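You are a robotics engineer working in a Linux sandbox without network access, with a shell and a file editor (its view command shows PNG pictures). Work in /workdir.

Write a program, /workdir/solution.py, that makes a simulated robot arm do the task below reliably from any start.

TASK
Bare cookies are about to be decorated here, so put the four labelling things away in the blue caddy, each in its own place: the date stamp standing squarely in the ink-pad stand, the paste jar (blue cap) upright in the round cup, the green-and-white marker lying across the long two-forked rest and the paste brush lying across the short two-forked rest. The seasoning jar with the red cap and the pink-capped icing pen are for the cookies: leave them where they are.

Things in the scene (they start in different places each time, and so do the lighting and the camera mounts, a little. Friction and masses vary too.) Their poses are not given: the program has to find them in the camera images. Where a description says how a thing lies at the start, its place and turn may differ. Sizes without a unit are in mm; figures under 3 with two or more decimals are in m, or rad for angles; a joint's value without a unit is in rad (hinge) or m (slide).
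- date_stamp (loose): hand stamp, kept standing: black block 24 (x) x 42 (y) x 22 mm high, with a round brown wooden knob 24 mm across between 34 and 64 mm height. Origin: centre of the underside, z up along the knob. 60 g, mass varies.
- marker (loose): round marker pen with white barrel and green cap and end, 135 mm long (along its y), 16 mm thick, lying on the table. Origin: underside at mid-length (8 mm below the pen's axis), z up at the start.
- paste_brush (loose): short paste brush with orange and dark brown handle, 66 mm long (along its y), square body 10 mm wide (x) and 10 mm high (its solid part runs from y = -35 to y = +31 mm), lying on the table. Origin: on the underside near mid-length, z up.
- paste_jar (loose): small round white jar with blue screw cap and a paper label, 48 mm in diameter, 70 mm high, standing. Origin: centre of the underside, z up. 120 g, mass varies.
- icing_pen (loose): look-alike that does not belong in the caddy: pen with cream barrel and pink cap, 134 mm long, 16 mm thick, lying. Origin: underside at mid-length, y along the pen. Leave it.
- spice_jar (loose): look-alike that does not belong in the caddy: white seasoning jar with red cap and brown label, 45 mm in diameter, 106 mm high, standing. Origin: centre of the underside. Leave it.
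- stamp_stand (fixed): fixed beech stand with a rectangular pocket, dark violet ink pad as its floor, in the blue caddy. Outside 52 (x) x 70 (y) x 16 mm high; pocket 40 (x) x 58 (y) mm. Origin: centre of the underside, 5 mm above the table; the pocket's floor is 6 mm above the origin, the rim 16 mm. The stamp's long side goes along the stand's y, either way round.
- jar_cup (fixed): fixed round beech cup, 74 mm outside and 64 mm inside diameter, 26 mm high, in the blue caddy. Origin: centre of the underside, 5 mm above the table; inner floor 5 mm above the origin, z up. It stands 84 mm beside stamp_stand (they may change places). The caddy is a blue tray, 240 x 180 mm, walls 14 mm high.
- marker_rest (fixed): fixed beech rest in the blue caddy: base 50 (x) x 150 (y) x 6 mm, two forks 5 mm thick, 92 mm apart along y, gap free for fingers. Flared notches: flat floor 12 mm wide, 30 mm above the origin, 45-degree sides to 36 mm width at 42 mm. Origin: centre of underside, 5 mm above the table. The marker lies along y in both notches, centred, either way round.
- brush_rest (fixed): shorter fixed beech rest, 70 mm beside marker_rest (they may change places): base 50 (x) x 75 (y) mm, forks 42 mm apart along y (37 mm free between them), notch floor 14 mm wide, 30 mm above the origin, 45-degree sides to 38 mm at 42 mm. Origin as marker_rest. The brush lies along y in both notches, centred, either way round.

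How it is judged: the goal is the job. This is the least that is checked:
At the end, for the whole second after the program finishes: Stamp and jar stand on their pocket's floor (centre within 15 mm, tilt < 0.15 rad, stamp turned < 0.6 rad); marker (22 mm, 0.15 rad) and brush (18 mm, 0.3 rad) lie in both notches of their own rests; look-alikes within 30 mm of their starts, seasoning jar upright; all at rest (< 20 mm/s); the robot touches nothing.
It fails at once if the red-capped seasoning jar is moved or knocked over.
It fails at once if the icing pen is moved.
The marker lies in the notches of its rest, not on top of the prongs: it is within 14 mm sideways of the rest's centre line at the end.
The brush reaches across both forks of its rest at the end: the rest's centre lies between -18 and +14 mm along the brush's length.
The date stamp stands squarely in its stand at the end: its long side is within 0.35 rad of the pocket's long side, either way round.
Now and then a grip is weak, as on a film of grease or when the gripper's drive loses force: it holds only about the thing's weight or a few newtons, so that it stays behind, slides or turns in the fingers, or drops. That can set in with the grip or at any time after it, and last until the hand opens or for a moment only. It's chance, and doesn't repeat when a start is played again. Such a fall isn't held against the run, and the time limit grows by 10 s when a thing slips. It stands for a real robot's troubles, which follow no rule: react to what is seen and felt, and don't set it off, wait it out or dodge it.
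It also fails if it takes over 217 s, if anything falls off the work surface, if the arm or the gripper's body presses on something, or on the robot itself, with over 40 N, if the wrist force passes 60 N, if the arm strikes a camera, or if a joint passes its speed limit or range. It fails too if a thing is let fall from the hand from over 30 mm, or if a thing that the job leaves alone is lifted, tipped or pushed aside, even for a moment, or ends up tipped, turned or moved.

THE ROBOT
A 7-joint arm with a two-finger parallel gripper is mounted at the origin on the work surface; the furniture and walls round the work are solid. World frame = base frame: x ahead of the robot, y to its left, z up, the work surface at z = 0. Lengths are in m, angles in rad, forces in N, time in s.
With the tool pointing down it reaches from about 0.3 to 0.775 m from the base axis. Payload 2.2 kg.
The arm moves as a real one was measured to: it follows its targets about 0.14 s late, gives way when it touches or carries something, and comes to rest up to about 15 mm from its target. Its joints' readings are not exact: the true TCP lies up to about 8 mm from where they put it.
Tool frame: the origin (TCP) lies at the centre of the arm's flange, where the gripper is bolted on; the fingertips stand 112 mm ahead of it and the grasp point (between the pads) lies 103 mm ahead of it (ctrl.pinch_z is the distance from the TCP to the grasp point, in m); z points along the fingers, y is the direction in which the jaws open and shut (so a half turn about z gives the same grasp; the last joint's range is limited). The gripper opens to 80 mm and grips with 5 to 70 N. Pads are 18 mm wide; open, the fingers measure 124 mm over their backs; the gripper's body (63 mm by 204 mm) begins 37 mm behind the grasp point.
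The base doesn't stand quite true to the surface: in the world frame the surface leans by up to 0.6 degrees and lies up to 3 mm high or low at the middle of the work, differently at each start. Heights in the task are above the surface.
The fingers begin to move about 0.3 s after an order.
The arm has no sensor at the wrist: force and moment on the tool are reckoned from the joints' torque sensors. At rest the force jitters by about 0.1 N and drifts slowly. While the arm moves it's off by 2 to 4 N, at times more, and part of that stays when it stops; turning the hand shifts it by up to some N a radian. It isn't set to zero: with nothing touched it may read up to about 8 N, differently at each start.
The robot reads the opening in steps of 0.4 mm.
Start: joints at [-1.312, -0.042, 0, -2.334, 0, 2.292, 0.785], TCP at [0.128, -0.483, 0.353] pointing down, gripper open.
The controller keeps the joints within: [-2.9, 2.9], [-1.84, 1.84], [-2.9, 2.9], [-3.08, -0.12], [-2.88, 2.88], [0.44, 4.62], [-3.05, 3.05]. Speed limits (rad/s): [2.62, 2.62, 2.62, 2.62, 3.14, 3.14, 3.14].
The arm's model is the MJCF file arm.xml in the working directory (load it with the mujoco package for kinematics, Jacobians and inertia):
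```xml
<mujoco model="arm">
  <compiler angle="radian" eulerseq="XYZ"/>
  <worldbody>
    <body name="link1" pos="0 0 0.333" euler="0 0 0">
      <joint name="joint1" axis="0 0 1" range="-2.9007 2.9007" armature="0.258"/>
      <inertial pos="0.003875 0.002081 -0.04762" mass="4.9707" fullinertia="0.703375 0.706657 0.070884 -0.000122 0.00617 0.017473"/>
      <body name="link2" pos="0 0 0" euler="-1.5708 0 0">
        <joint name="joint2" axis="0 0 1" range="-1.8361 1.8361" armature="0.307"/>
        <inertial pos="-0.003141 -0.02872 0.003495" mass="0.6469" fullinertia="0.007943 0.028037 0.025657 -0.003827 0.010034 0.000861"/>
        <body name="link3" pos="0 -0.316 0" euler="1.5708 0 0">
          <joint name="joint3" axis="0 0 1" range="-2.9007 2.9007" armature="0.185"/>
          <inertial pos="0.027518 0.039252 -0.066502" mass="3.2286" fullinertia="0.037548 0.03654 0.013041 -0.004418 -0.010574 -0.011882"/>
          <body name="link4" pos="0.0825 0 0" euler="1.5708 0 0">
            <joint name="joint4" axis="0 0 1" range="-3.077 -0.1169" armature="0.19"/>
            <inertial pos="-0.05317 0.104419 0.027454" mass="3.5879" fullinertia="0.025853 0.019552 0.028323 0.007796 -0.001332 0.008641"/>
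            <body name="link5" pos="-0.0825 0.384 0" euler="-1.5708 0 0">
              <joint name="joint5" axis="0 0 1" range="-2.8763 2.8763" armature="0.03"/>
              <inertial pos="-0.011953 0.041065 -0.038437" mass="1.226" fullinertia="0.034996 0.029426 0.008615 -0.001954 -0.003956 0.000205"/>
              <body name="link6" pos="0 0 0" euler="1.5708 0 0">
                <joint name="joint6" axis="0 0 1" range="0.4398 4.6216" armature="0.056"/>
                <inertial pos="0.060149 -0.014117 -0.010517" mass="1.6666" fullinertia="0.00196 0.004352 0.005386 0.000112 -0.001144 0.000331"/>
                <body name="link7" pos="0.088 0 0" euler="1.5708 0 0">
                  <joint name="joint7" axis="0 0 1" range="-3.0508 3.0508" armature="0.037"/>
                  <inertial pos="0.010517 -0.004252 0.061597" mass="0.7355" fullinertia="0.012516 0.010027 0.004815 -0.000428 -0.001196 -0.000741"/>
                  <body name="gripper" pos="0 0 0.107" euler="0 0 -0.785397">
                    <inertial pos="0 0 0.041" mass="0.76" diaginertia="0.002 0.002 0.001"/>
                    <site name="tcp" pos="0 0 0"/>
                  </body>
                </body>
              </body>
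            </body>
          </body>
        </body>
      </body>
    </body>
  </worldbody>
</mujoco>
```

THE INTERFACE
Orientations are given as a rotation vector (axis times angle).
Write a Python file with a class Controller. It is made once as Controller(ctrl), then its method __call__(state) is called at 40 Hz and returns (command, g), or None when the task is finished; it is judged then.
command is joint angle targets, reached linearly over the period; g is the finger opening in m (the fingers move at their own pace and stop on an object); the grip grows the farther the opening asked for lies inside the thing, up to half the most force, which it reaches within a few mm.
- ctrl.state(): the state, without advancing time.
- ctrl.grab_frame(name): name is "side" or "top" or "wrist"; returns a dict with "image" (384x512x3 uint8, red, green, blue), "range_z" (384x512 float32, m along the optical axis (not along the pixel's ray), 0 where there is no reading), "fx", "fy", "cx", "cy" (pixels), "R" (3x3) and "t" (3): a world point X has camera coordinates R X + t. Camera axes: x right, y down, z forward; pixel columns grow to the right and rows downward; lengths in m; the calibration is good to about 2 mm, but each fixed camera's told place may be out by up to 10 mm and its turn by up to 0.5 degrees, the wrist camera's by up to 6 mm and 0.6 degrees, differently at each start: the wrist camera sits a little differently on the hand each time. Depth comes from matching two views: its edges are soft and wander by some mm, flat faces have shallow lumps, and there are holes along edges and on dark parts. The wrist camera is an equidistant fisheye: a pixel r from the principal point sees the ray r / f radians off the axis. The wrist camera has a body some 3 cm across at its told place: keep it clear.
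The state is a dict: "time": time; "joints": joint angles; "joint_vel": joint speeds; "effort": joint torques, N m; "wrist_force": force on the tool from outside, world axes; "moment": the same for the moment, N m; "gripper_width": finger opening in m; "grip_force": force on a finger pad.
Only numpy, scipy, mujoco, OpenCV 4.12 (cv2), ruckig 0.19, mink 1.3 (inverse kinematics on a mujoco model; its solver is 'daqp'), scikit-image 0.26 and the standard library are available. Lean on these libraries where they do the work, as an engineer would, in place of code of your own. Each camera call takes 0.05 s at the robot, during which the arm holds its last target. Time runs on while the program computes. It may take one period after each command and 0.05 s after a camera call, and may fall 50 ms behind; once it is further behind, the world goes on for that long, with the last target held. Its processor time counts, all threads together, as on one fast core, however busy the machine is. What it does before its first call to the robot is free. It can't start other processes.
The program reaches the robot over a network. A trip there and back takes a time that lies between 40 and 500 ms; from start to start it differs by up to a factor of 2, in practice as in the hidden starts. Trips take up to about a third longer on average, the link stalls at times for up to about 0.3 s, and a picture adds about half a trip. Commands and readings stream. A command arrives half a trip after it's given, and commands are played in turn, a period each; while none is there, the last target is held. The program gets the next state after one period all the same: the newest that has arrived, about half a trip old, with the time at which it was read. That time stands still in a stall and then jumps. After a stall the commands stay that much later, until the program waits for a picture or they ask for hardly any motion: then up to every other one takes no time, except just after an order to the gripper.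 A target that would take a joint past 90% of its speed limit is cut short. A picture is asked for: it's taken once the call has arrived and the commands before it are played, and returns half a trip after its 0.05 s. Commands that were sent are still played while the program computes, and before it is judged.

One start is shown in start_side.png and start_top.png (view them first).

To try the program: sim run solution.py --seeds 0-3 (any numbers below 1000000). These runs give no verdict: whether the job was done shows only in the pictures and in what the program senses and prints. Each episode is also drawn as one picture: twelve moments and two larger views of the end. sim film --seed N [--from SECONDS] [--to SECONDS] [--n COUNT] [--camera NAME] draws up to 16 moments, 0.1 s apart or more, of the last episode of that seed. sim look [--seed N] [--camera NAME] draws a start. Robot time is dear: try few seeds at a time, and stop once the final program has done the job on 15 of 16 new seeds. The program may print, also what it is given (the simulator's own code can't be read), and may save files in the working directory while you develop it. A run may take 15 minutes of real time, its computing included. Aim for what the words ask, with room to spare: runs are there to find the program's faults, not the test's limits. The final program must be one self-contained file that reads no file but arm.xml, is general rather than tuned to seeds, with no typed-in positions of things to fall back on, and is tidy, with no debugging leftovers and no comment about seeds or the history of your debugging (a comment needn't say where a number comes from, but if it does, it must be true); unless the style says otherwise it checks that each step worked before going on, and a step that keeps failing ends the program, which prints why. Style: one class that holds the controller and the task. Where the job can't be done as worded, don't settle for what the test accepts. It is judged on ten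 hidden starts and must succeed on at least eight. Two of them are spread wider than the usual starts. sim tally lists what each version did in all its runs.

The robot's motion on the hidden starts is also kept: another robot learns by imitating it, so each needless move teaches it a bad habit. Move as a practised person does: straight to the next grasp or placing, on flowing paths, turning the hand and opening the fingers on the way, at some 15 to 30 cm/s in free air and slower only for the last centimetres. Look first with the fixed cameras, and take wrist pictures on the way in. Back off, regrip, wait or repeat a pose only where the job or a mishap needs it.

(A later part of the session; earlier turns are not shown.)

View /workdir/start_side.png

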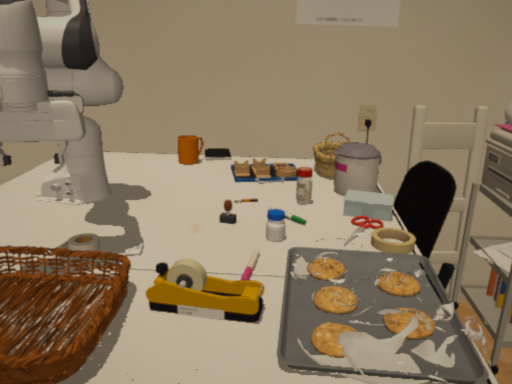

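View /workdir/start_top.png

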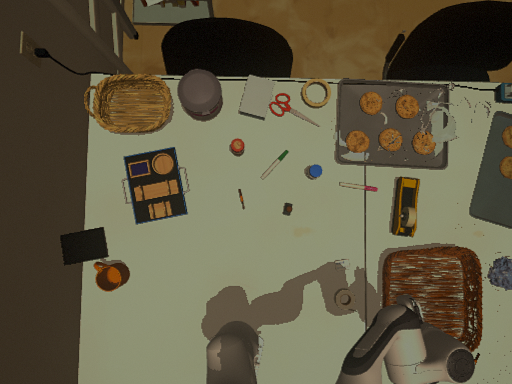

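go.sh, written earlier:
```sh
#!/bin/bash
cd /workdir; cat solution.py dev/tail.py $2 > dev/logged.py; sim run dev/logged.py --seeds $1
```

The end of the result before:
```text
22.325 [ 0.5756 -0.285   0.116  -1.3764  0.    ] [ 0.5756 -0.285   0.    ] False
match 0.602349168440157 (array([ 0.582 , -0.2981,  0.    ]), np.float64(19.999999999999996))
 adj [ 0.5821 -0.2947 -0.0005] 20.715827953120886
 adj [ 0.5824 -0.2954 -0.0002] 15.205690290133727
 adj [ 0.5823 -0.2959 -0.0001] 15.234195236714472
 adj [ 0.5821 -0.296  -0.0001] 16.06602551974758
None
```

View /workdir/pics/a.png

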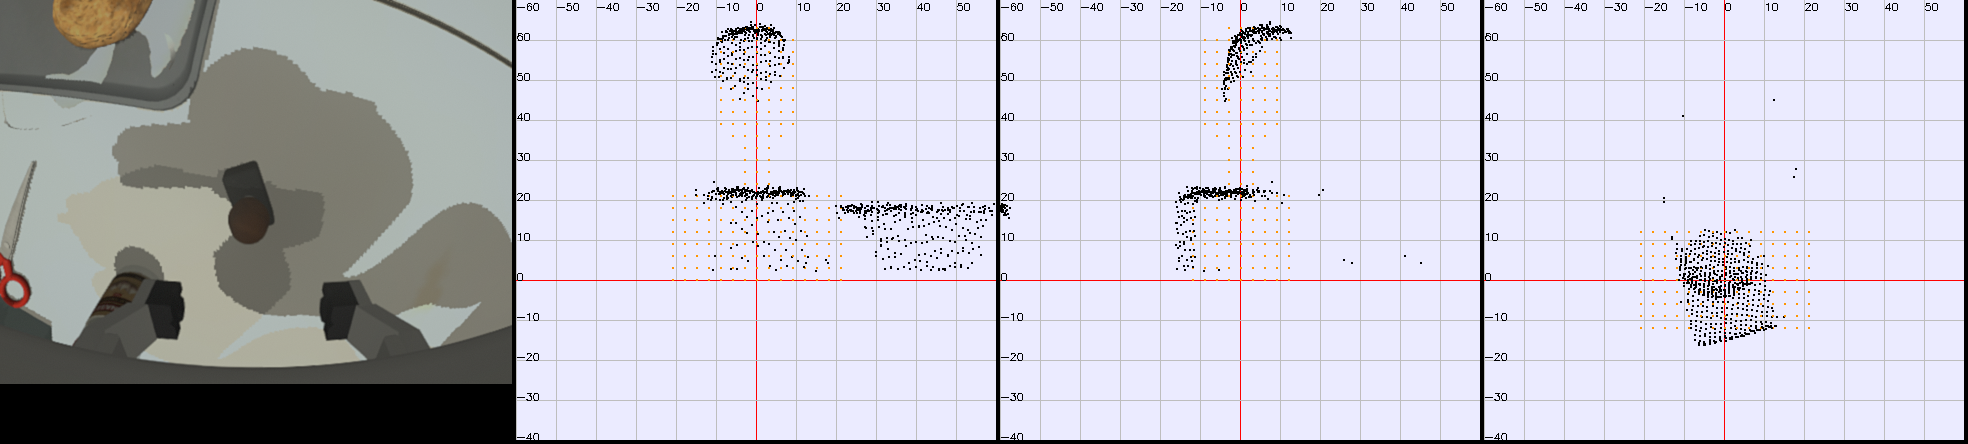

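```bash
cd /workdir && export OMP_NUM_THREADS=1 OPENBLAS_NUM_THREADS=1 && python - <<'E'
import sys; sys.path.insert(0,'dev')
from ed import Ed
e=Ed()
e('''if thing.name == "stamp" and thing.disturbed else (0,)''','''if thing.name == "stamp" else (0,)''')
e('''the brush or a toppled stamp looks much''','''the brush or the stamp can look much''')
E
python dev/t12.py 50c0b2 stamp 22.2
cat > dev/t13.py <<'E'
from replay import *
import glob
# basin of the close fit: disturb the coarse match and see whether the same pose comes back
rng=np.random.default_rng(0); R={}
for p in sorted(glob.glob('logs/*.pkl')):
    k=p[5:11]; c,F,fr,log=load(k)
    for i,r in enumerate(fr[:-1]):
        if i<2 or r['name']!='wrist' or r['held'] or not fr[i+1]['held']: continue
        T=at(c,F,i); t=T[fr[i+1]['held']]
        if t.disturbed: continue
        v=c.wrist_view(); m0=c.match; got=[]
        def m(*a): got.append(m0(*a)); return got[0]
        c.match=m; ref=c.locate(t,v,t.pose); sc,g=got[0]; bad=0
        for _ in range(6):
            d=rng.normal(size=3)*(.002,.002,0); a=rng.normal()*(.3 if t.name=='stamp' else .06)
            c.match=lambda *x:(sc,(g[0]+d,S.turn(a)@g[1])); q=c.locate(t,v,t.pose)
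            bad+= q is None or np.linalg.norm(q[0]-ref[0])>.004 or (t.name!='jar' and abs(S.wrap(S.heading(q[1][:,0])-S.heading(ref[1][:,0]),np.pi))>.12)
        del c.match
        R.setdefault(t.name,[]).append('%.2f/%.0fmm/%d'%(sc,np.linalg.norm(g[0]-ref[0])*1000,bad))
for n in R: print(n,R[n])
E
python dev/t13.py
```

```text
22.325 [ 0.5756 -0.285   0.116  -1.3764  0.    ] [ 0.5756 -0.285   0.    ] False
match 0.602349168440157 (array([ 0.582 , -0.2981,  0.    ]), np.float64(19.999999999999996))
 adj [ 0.5821 -0.2947 -0.0005] 20.715827953120886
 adj [ 0.5824 -0.2954 -0.0002] 15.205690290133727
 adj [ 0.5823 -0.2959 -0.0001] 15.234195236714472
 adj [ 0.5821 -0.296  -0.0001] 16.06602551974758
 adj [ 0.579  -0.2892 -0.0003] 121.67951544899708
 adj [ 0.5791 -0.2892 -0.0003] 121.94627850506313
 adj [ 0.5791 -0.2892 -0.0003] 122.03966907981506
 adj [ 0.5791 -0.2892 -0.0003] 122.10959669674136
(array([ 0.5791, -0.2892, -0.0003]), array([[-0.5315, -0.847 ,  0.    ],
       [ 0.847 , -0.5315,  0.    ],
       [ 0.    ,  0.    ,  1.    ]]))
marker ['0.64/4mm/0', '0.70/3mm/0', '0.64/4mm/0', '0.73/3mm/0', '0.71/2mm/0', '0.72/3mm/0', '0.55/5mm/0', '0.50/4mm/0', '0.56/4mm/0', '0.62/4mm/0']
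brush ['0.87/1mm/0', '0.80/4mm/0', '0.68/10mm/0', '0.81/6mm/0', '0.67/10mm/0', '0.62/10mm/0', '0.73/6mm/0', '0.69/10mm/0', '0.78/1mm/0']
stamp ['0.79/7mm/0', '0.65/8mm/0', '0.88/6mm/0', '0.72/6mm/0', '0.69/8mm/0', '0.88/6mm/0', '0.77/6mm/0', '0.58/10mm/0']
jar ['1.16/4mm/0', '1.18/3mm/0', '1.14/4mm/0', '1.16/2mm/0', '1.17/2mm/0', '1.10/4mm/0', '1.14/4mm/0', '1.14/4mm/0']
```

```bash
cd /workdir && export OMP_NUM_THREADS=1 OPENBLAS_NUM_THREADS=1 && md5sum solution.py && sim run solution.py --seeds 200-203
```

```text
e471df31f3acf93177c0d99558d1be9d  solution.py
seed 200: ran (42.89 s, 1.45 s of it while the program computed)
  peaks (forces smoothed over 0.04 s; joint_speed as a share of its limit): {'wrist_N': 4.5, 'joint_speed': 0.48}
  printed:
     10.7 s  the brush is in its place
     19.8 s  the marker is in its place
     30.4 s  the stamp is in its place
     40.1 s  the jar is in its place
    Done: all four things are in their places.
seed 201: ran (41.73 s, 1.36 s of it while the program computed)
  peaks (forces smoothed over 0.04 s; joint_speed as a share of its limit): {'wrist_N': 4.09, 'joint_speed': 0.47}
  printed:
     10.8 s  the marker is in its place
     20.1 s  the brush is in its place
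     31.3 s  the stamp is in its place
     38.9 s  the jar is in its place
    Done: all four things are in their places.
seed 202: ran (48.21 s, 1.4 s of it while the program computed)
  peaks (forces smoothed over 0.04 s; joint_speed as a share of its limit): {'wrist_N': 9.04, 'joint_speed': 0.55}
  printed:
     11.3 s  the marker is in its place
     20.4 s  the brush did not go down into its place
     23.9 s  the brush is in its place
     35.2 s  the stamp is in its place
     45.3 s  the jar is in its place
    Done: all four things are in their places.
seed 203: ran (50.54 s, 1.49 s of it while the program computed)
  peaks (forces smoothed over 0.04 s; joint_speed as a share of its limit): {'wrist_N': 3.74, 'joint_speed': 0.4}
  printed:
      6.2 s  the brush slipped from the fingers
     19.8 s  the brush is in its place
     27.6 s  the marker is in its place
     37.9 s  the stamp is in its place
     47.9 s  the jar is in its place
    Done: all four things are in their places.
seed 200 drawn, picture: /workdir/pics/film_60_200.png
seed 201 drawn, picture: /workdir/pics/film_60_201.png
seed 202 drawn, picture: /workdir/pics/film_60_202.png
seed 203 drawn, picture: /workdir/pics/film_60_203.png
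4 run
```

View /workdir/pics/film_60_200.png

View /workdir/pics/film_60_201.png

View /workdir/pics/film_60_202.png

View /workdir/pics/film_60_203.png

```bash
cd /workdir && sim film --seed 202 --from 17.5 --to 24 --n 16 --camera wrist; sim tally | tail -3
```

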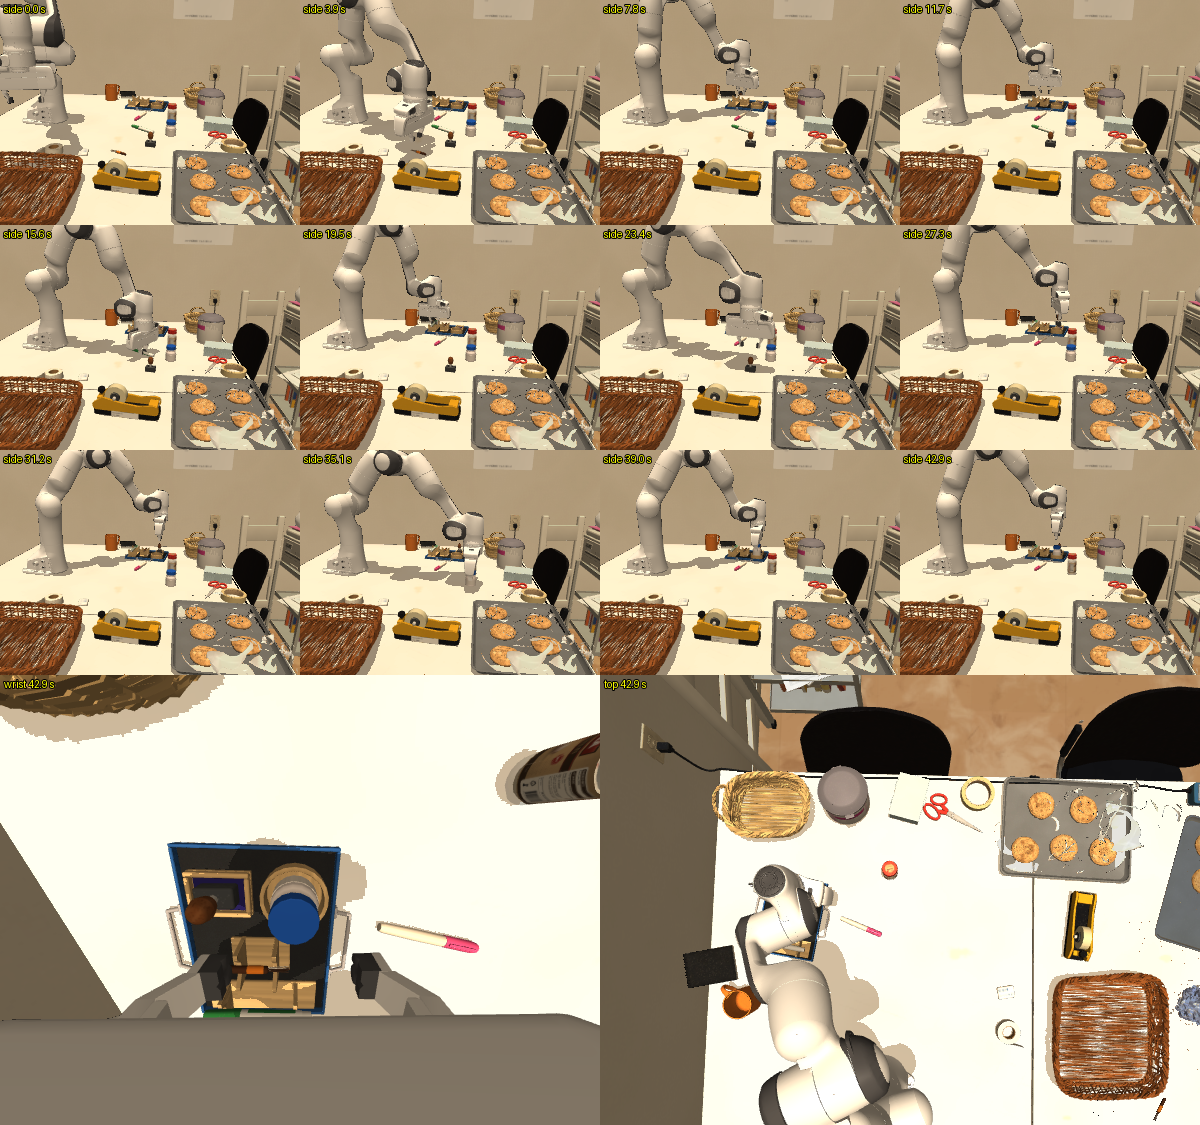

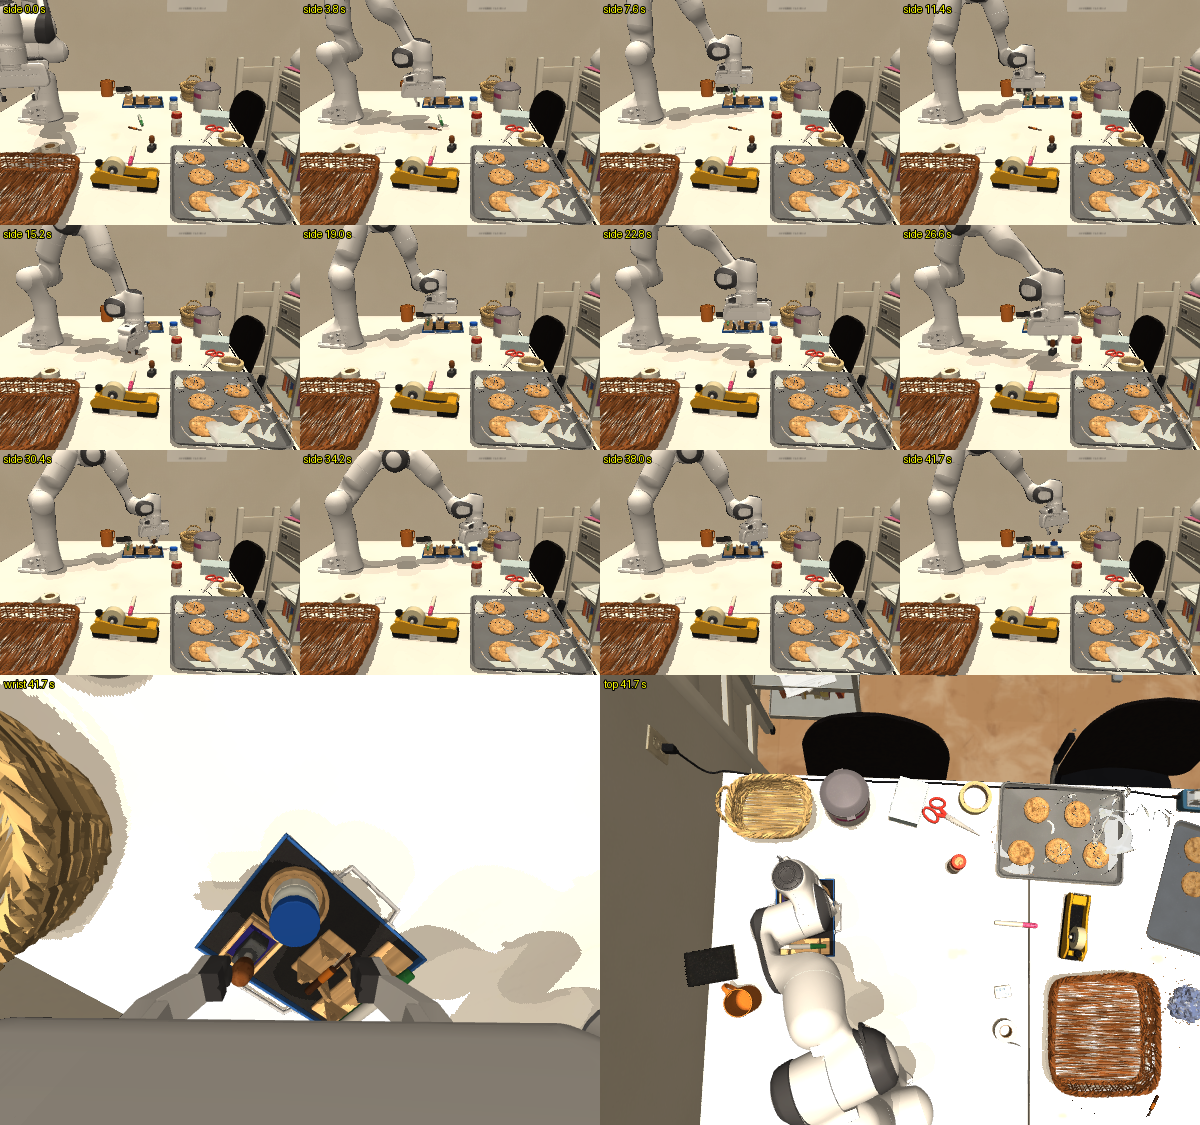

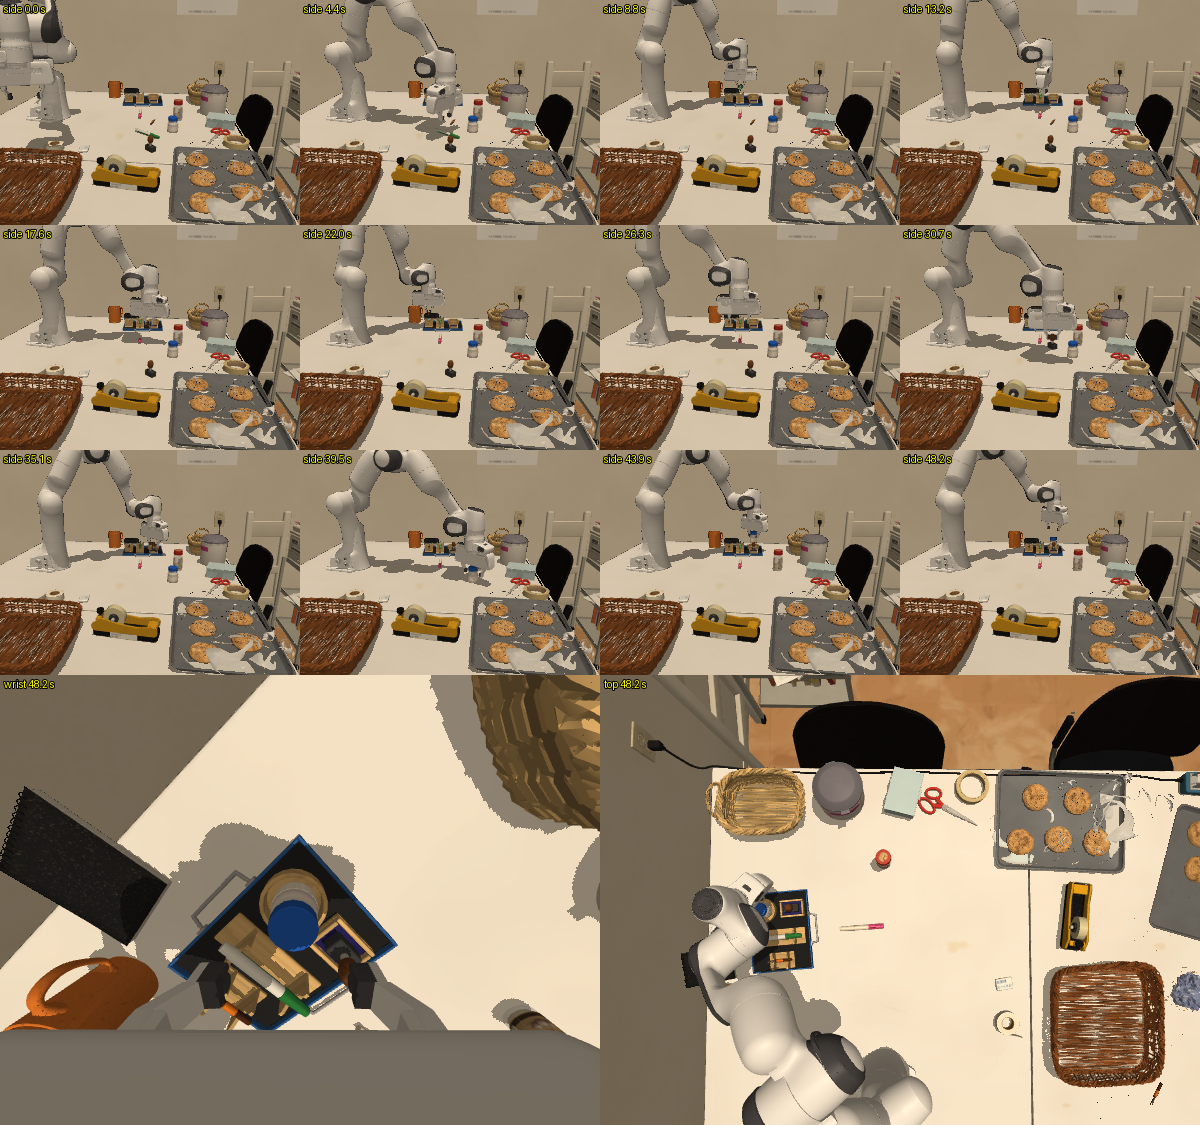

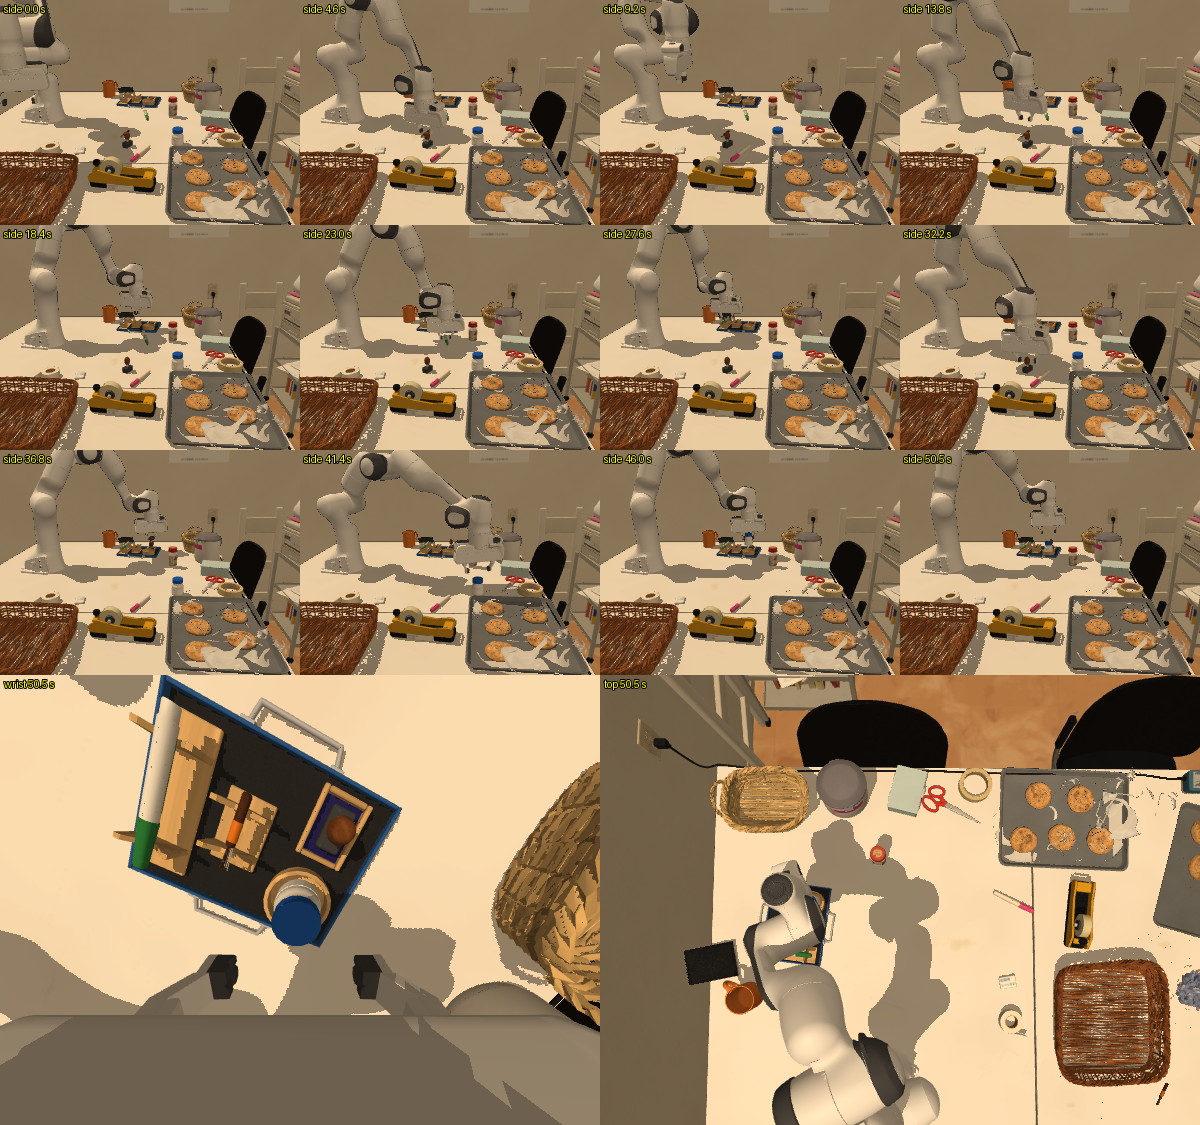

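```text
picture: /workdir/pics/part_2_202.png
version 13, dev/logged.py: 1 runs, on seeds 111; peak wrist force 3 N, highest fall 43 mm, largest shift of a thing to be left alone 0 mm
version 14, dev/logged.py: 1 runs, on seeds 103; peak wrist force 4 N, highest fall 0 mm, largest shift of a thing to be left alone 0 mm
version 15, solution.py as it stands: 4 runs, on seeds 200-203; peak wrist force 9 N, highest fall 0 mm, largest shift of a thing to be left alone 0 mm
```

View /workdir/pics/part_2_202.png

```bash
cd /workdir && sim film --seed 203 --from 4.4 --to 8.2 --n 12 --camera wrist
```

View /workdir/pics/part_3_203.png

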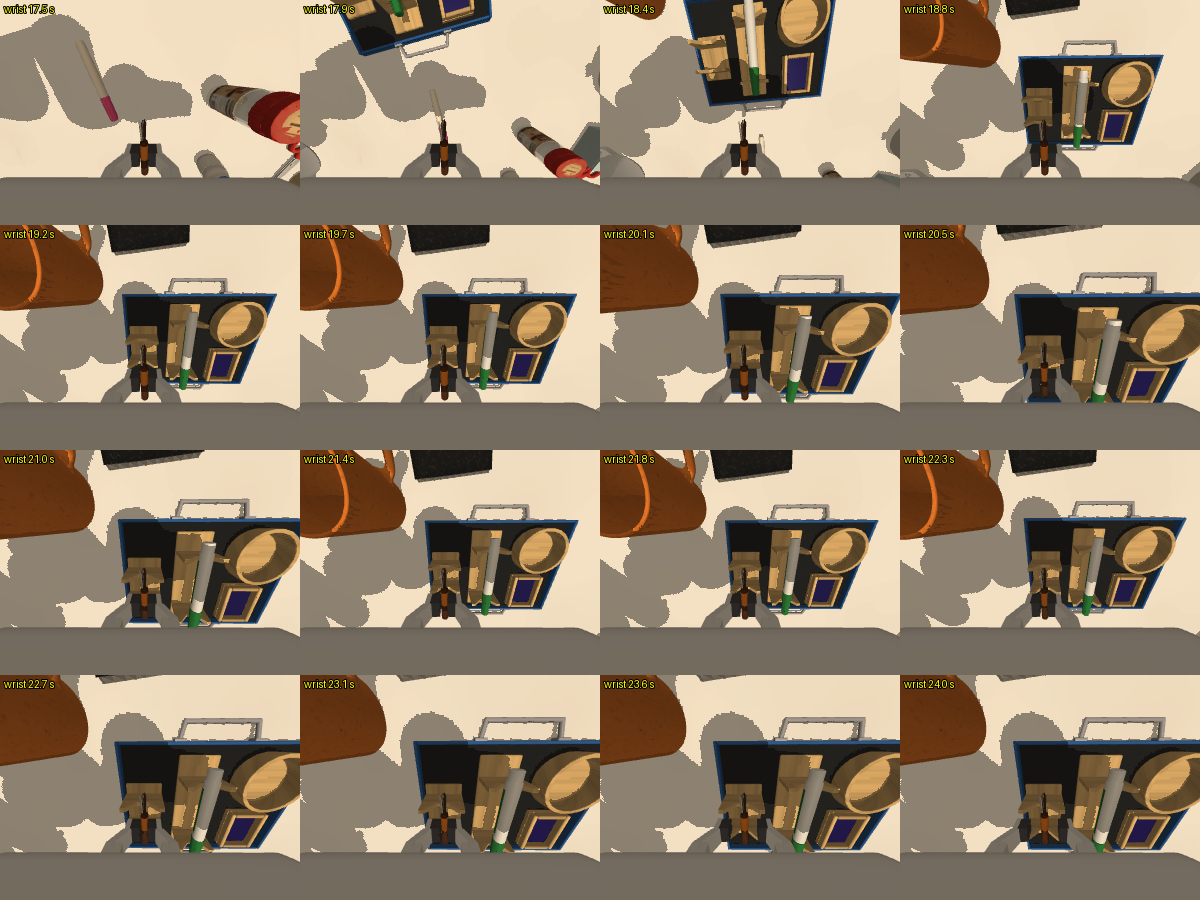

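```text
picture: /workdir/pics/part_3_203.png
```

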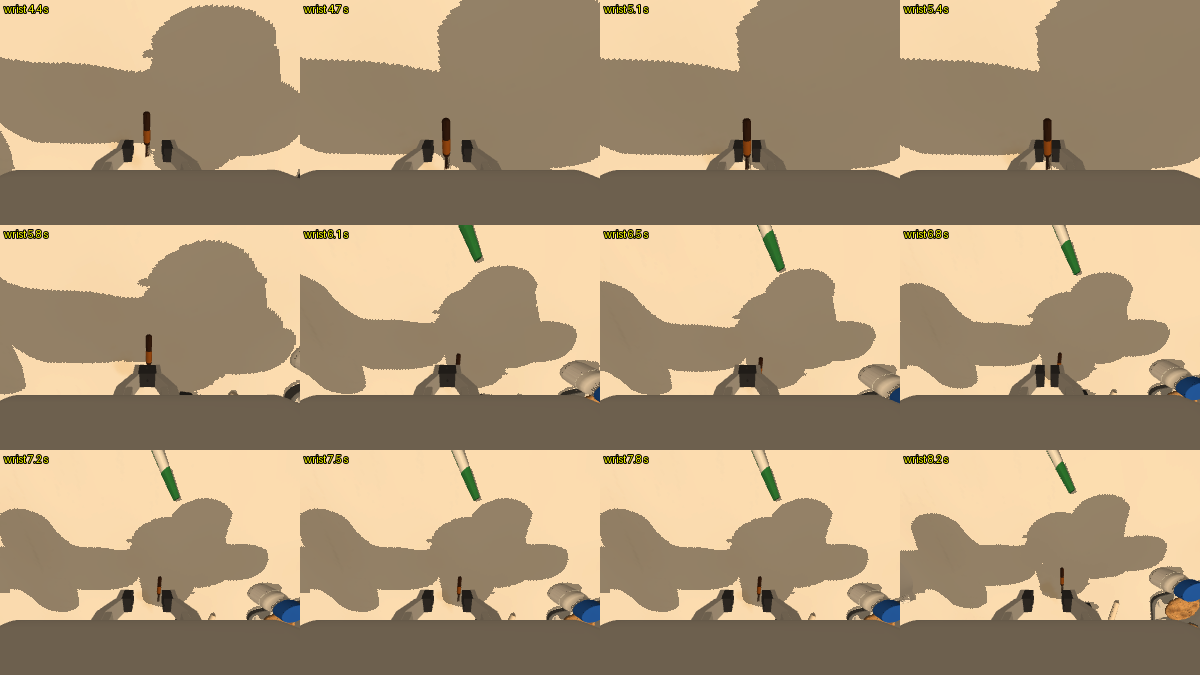

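```bash
cd /workdir && export OMP_NUM_THREADS=1 OPENBLAS_NUM_THREADS=1 && cat > dev/stop.py <<'E'

_L2=Controller
class Controller(_L2):
    def __call__(s,st):
        if st['time']>STOP: s._dump(); return None
        return super().__call__(st)
E
sim film --seed 202 --from 19.7 --to 21.2 --n 16 --camera wrist
(cat dev/stop.py; echo STOP=25) > dev/f1.py; dev/go.sh 202 dev/f1.py
(cat dev/fault.py dev/stop.py; echo "STOP=9;FAULTS={'brush':[(1,.3,.006)]}") > dev/f1.py; dev/go.sh 203 dev/f1.py
```

View /workdir/pics/part_4_202.png

```text
picture: /workdir/pics/part_4_202.png
seed 202: ran (26.62 s, 1.14 s of it while the program computed)
  peaks (forces smoothed over 0.04 s; joint_speed as a share of its limit): {'wrist_N': 2.23, 'joint_speed': 0.55}
  printed:
      4.3 s     grasp marker [ 495.1 -196.3   10.4] y/p [-33.1   0. ] dyaw 4 room 20 open 40
      6.0 s     grip w 14.3 F 35 track [0.9 0.9 0.1] dF 0.3
      9.3 s     in hand [9.2 0.  2.4] change [-2.6  0.  -0.1] rot [ 0.   0.3 -0. ]
      9.3 s     place marker y/p [-83.6   0. ] dyaw 1 room 11
     11.3 s     seat marker [-0.4 -0.5 -0.5] ypr [-89.7   0.6   0. ] track [ 0.1 -0.6  0.4] dF 0.8
     11.3 s  the marker is in its place
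     15.0 s     grasp brush [519.6 -42.4  10.3] y/p [77.2  0. ] dyaw -3 room 23 open 34
     16.6 s     grip w 9.2 F 35 track [0.9 0.4 0.5] dF 2.0
     17.8 s  the brush slipped from the fingers
     18.3 s     seat brush [ 138.1 -372.6  -35.9] ypr [-108.7    0.1    0. ] track [0.5 0.4 0.7] dF 0.2
     19.8 s     seat brush [ 137.8 -372.4  -35.4] ypr [-109.9    0.9    0. ] track [0.6 0.  0.2] dF 1.1
     19.8 s     grasp brush [521.8 -42.1  10.3] y/p [76.5  0. ] dyaw -1 room 22 open 34
     21.5 s     grip w 9.2 F 35 track [ 0.8 -0.1  0.4] dF 0.3
     24.5 s     in hand [-2.   0.  11.2] change [-1.9  0.   5.4] rot [-0.2  2.   0. ]
     24.5 s     place brush y/p [96.4  0. ] dyaw -0 room 9
    log 7015db mount [-5.  -2.8  0.9]
seed 202 drawn, picture: /workdir/pics/film_61_202.png
1 run
seed 203: ran (10.65 s, 0.68 s of it while the program computed)
  peaks (forces smoothed over 0.04 s; joint_speed as a share of its limit): {'wrist_N': 2.4, 'joint_speed': 0.4}
  printed:
      3.5 s     grasp brush [ 426.6 -201.5   10.3] y/p [69.2  0. ] dyaw -3 room 55 open 34
      5.1 s     grip w 9.2 F 35 track [1.5 0.3 0.6] dF 1.4
      5.1 s     INJECT brush at [ 426.6 -201.5   10.3]
      6.6 s  the brush slipped from the fingers
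      9.1 s     seat brush [  71.8 -477.7  -35.2] ypr [77.5  0.8  0. ] track [1.1 0.4 0.6] dF 0.6
      9.1 s     grasp brush [ 435.  -204.9   10.3] y/p [70.  0.] dyaw -3 room 55 open 34
    log 9e86d4 mount [-2.5  0.9  4.5]
seed 203 drawn, picture: /workdir/pics/film_62_203.png
1 run
```

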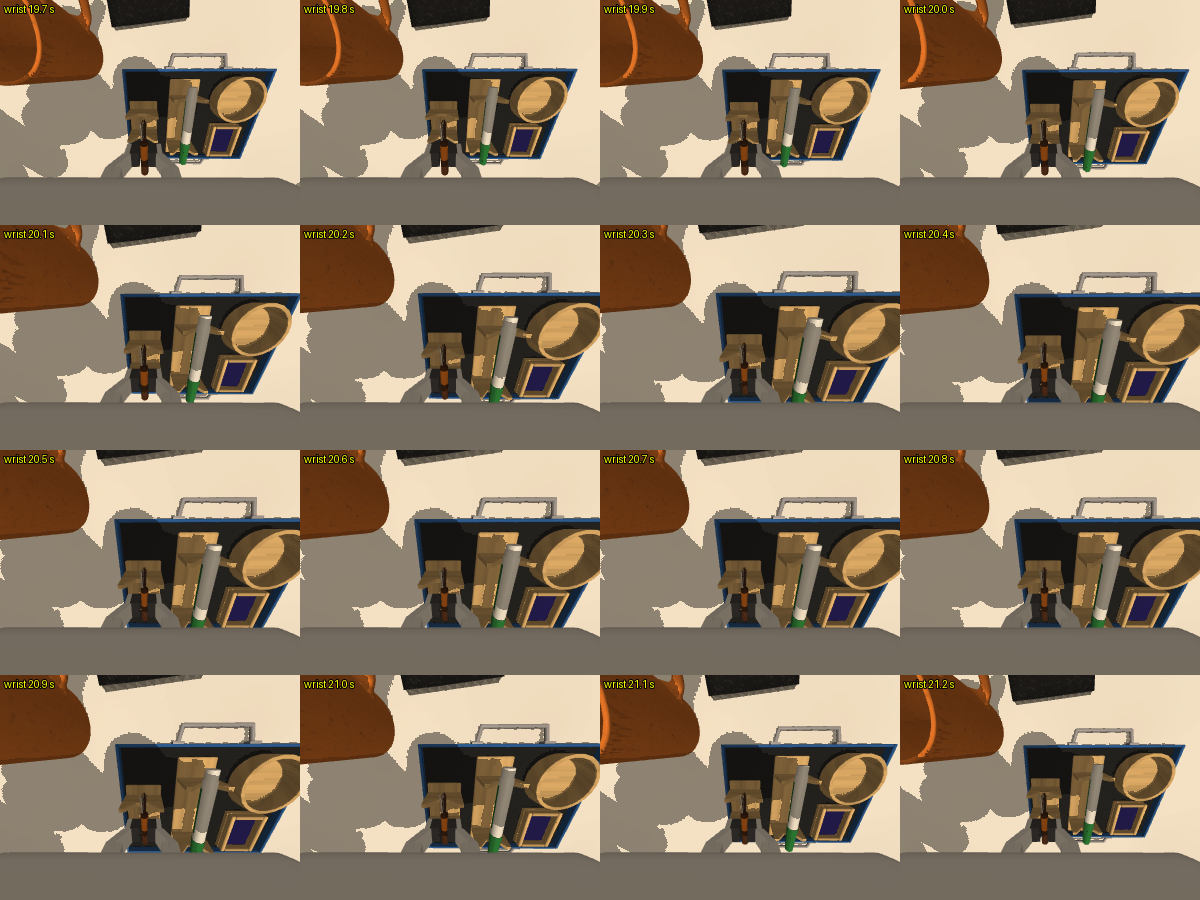

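```bash
cd /workdir && export OMP_NUM_THREADS=1 OPENBLAS_NUM_THREADS=1 && cat > dev/t14.py <<'E'
from replay import *
rows=[]
for a in sys.argv[1:]:
    k,tt=a.split(':'); c,F,fr,log=load(k)
    i=int(np.argmin([abs(f['state']['time']-float(tt)) for f in fr])); T=at(c,F,i); t=c.held
    v=c.wrist_view(); c.see_caddy(v); h0=t.in_hand; ok=c.see_in_hand(t,v); print(k,ok,h0[0]*1000,t.in_hand[0]*1000,'F',fr[i]['state']['grip_force'],fr[i]['state']['gripper_width'],'floor',c.floor)
    P=S.to_local(v.points,v.hand); P=P[(abs(P[:,1])<.012)&(np.linalg.norm(P,axis=1)<.09)]; M=S.to_world(t.skin,t.in_hand)
    A=np.vstack([M,P]); C=np.vstack([np.tile([255,150,0],(len(M),1)),np.zeros((len(P),3))]).astype(np.uint8)
    im=cv2.resize(fr[i]['frame']['image'][170:330,170:340,::-1],None,fx=3,fy=3)
    rows.append([im]+[scat(A,C,a,((-50,50),(-20,50)),6) for a in ((0,2),(1,2))])
cv2.imwrite('pics/a.png',tile(rows))
E
python dev/t14.py 7015db:24.5 50c0b2:8; cp pics/a.png pics/c.png
python - <<'E'
import sys; sys.path[:0]=['/workdir','/workdir/dev']
from replay import *
c,F,fr,log=load('9e86d4'); print([(f['name'],round(f['state']['time'],2)) for f in fr])
T=at(c,F,3); t=T['brush']; t.disturbed=True; v=c.wrist_view(); print(c.pose,t.pose[0])
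m0=c.match
def m(*a): r=m0(*a); print('match',r[0],r[1] and (r[1][0],r[1][1][:,0])); return r
c.match=m; print(c.locate(t,v),c.locate(t,v,rough=True))
P=S.to_local(v.points,t.pose); k=np.linalg.norm(P,axis=1)<.06; print(k.sum(),v.area[k].sum(),{n:(x[k]*v.area[k]).sum()*1e4 for n,x in v.tints.items()})
P=P[k]; C=np.where(v.tints['warm'][k,None]>.5,[0,120,255],0).astype(np.uint8)
cv2.imwrite('pics/a.png',tile([[fr[3]['frame']['image'][...,::-1].copy()]+[scat(P,C,a,((-50,50),(-30,30)),6) for a in ((0,2),(0,1))]]))
E
```

View /workdir/pics/c.png

View /workdir/pics/a.png

```text
7015db True [-0.0721 -0.      5.8347] [-1.9865  0.     11.2403] F 35.00000014901161 0.008418 floor 0.0021865487046195406
50c0b2 True [-1.0785  0.      5.9796] [-3.0833  0.      6.1132] F 34.98684883117676 0.00915 floor 0.0009329939174374138
[('wrist', 0.22), ('top', 0.58), ('wrist', 3.48), ('wrist', 6.95), ('top', 7.25), ('wrist', 9.09)]
[ 0.4267 -0.0105  0.12    1.2995  0.    ] [ 0.4266 -0.2015  0.0046]
match 0.0 None
match 0.0 None
None None
13 5.9741193e-05 {'raised': np.float64(0.5260043174051053), 'dark': np.float64(0.2305915768374689), 'green': np.float64(0.0), 'warm': np.float64(0.0), 'blue': np.float64(0.0), 'violet': np.float64(0.0), 'pale': np.float64(0.5260043174051053), 'sticklike': np.float64(0.20025909206252002), 'pale_or_green': np.float64(0.5260043174051053), 'dark_raised': np.float64(0.0)}
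```

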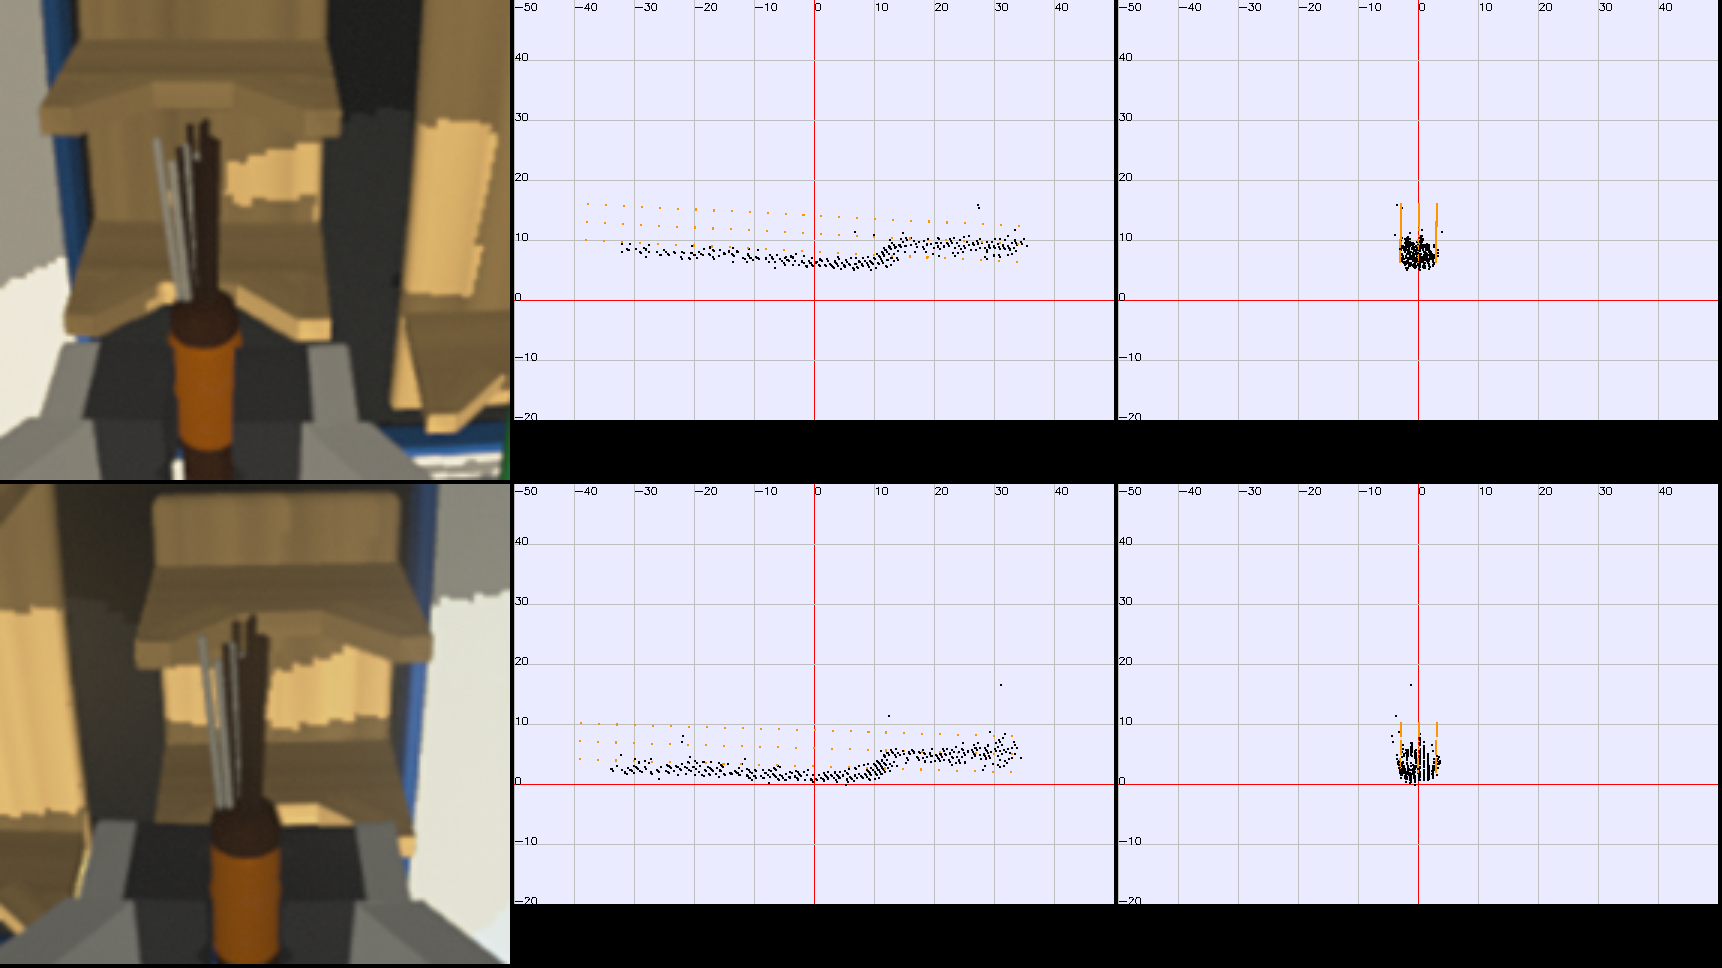

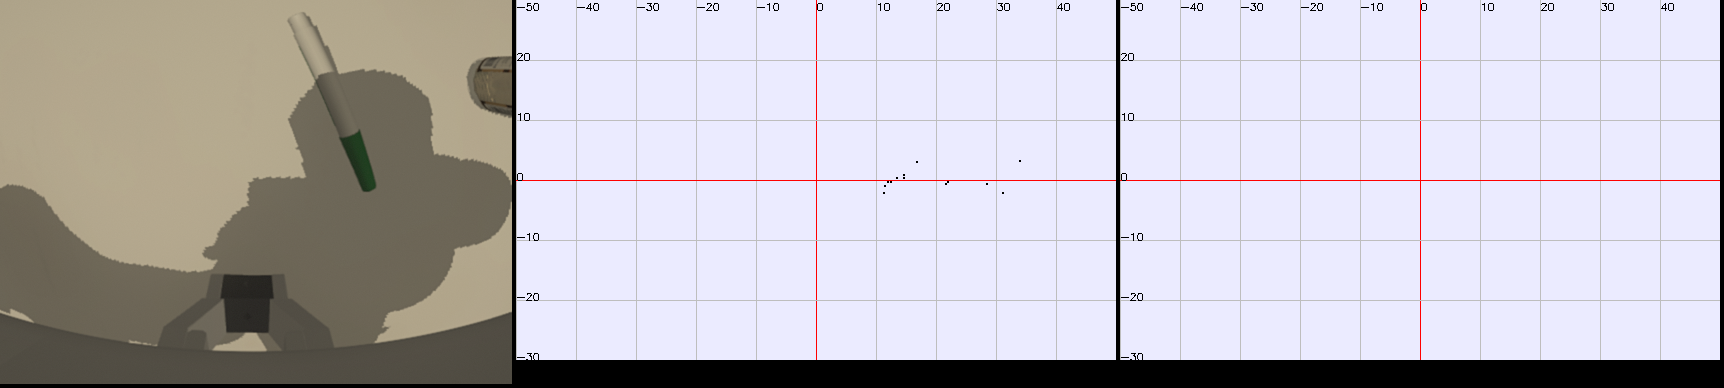

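```bash
cd /workdir && python - <<'E'
import sys; sys.path[:0]=['/workdir','/workdir/dev']
from util import *
np.set_printoptions(precision=1,suppress=True)
for k,a,b in (('7015db',16.5,17.6),('7015db',21.3,24.6)):
    log,fr,ev=pickle.load(open(f'logs/{k}.pkl','rb')); last=None
    for l in log:
        s=l[0]; key=(round(s['gripper_width']*1000,1),round(s['grip_force']))
        if a<s['time']<b and key!=last: print('%.2f w %.1f F %.1f z %.0f'%(s['time'],s['gripper_width']*1000,s['grip_force'],fk(s['joints'])[0][2]*1000), s['wrist_force'])
        last=key
    print()
import glob
for p in sorted(glob.glob('logs/*.pkl')):
    log,fr,ev=pickle.load(open(p,'rb'))
    o=[]
    for i,f in enumerate(fr):
        if f['held']: o.append('%s %.1f/%.0f'%(f['held'][:2],f['state']['gripper_width']*1000,f['state']['grip_force']))
    print(p,o)
E
```

```text
16.52 w 17.6 F 0.0 z 12 [-1.4 -3.8  2.7]
16.55 w 15.0 F 0.0 z 12 [-1.4 -3.8  2.8]
16.57 w 12.4 F 0.1 z 12 [-1.5 -3.8  2.9]
16.60 w 9.9 F 0.0 z 12 [-1.6 -3.8  2.8]
16.62 w 9.2 F 35.0 z 12 [-1.4 -3.8  2.6]
16.82 w 9.2 F 19.7 z 12 [-1.4 -3.6  2.7]
16.85 w 9.2 F 8.3 z 12 [-1.4 -3.6  2.9]
16.88 w 9.5 F 3.5 z 12 [-1.3 -3.7  2.8]
16.90 w 9.5 F 1.7 z 12 [-1.3 -3.6  2.8]
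16.92 w 9.5 F 1.3 z 12 [-1.3 -3.6  2.9]
17.20 w 6.6 F 0.0 z 22 [-0.8 -5.1  0. ]
17.23 w 4.0 F 0.0 z 25 [-0.8 -6.1 -0.3]
17.25 w 2.2 F 0.0 z 29 [-0.5 -5.  -0.7]
17.27 w 1.5 F 0.0 z 33 [ 0.1 -5.3  0.5]
17.30 w 0.7 F 0.0 z 38 [-0.9 -4.3  0.3]
17.32 w 0.4 F 0.0 z 42 [-1.  -5.5  0.2]

21.31 w 27.8 F 0.0 z 12 [-0.9 -4.2  2.3]
21.33 w 25.6 F 0.0 z 12 [-1.  -4.3  2.5]
21.36 w 23.1 F 0.0 z 12 [-1.1 -4.1  2.3]
21.38 w 20.9 F 0.0 z 12 [-1.  -4.1  2.3]
21.40 w 19.0 F 0.0 z 12 [-1.  -4.1  2.2]
21.42 w 17.6 F 0.0 z 12 [-1.  -4.1  2.3]
21.44 w 15.0 F 0.0 z 12 [-1.1 -4.1  2.3]
21.47 w 12.4 F 0.1 z 12 [-1.1 -4.1  2.4]
21.49 w 9.9 F 0.0 z 12 [-1.3 -4.1  2.2]
21.53 w 9.2 F 35.0 z 12 [-1.3 -4.   2.1]
23.02 w 9.2 F 26.2 z 136 [ 0.2 -5.   0.6]
23.04 w 9.2 F 11.0 z 137 [-0.7 -4.4  1. ]
23.06 w 9.2 F 6.2 z 137 [-0.6 -4.3  0.6]
23.08 w 9.5 F 2.6 z 137 [-0.8 -4.7  1.2]
23.11 w 9.5 F 1.5 z 137 [-0.9 -4.9  1. ]
23.20 w 8.8 F 35.2 z 138 [-1.7 -5.3  2.1]
23.22 w 8.4 F 35.0 z 138 [-0.8 -4.2  0.6]

logs/1b57ba.pkl ['ma 14.6/35', 'br 9.2/27', 'st 21.2/35', 'ja 46.5/35']
logs/1fd1e8.pkl ['ma 14.6/35', 'br 9.2/35', 'st 21.2/35', 'ja 46.5/35']
logs/4b4ff6.pkl ['ma 15.0/35', 'br 8.4/35', 'ja 46.5/35', 'st 21.6/35']
logs/4fe521.pkl ['ma 14.6/35', 'br 9.2/35', 'st 21.2/35', 'ja 46.5/35']
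logs/50c0b2.pkl ['br 9.2/35', 'ma 11.7/35', 'st 21.2/35', 'ja 46.5/35']
logs/67d7e5.pkl ['br 65.1/35', 'ma 14.6/35', 'ja 46.5/35', 'st 21.2/35']
logs/7015db.pkl ['ma 14.3/35', 'br 8.4/35']
logs/983db9.pkl ['br 9.2/35', 'ma 14.3/35', 'st 21.6/35', 'ja 46.5/35']
logs/9e86d4.pkl []
logs/a98b5f.pkl ['br 9.2/35', 'ma 14.6/35', 'ja 46.5/35', 'st 21.2/35']
logs/c175d0.pkl ['ma 0.4/0', 'ma 12.8/34', 'br 0.4/0', 'br 8.8/35', 'st 0.4/0']
logs/fb24be.pkl ['st 21.2/35', 'ja 45.8/35', 'ma 15.0/35', 'br 9.5/0']
logs/fbbd5d.pkl ['br 9.2/35', 'ma 14.6/35', 'st 2.2/0', 'st 21.6/35', 'ja 26.0/0', 'ja 45.8/35']
```

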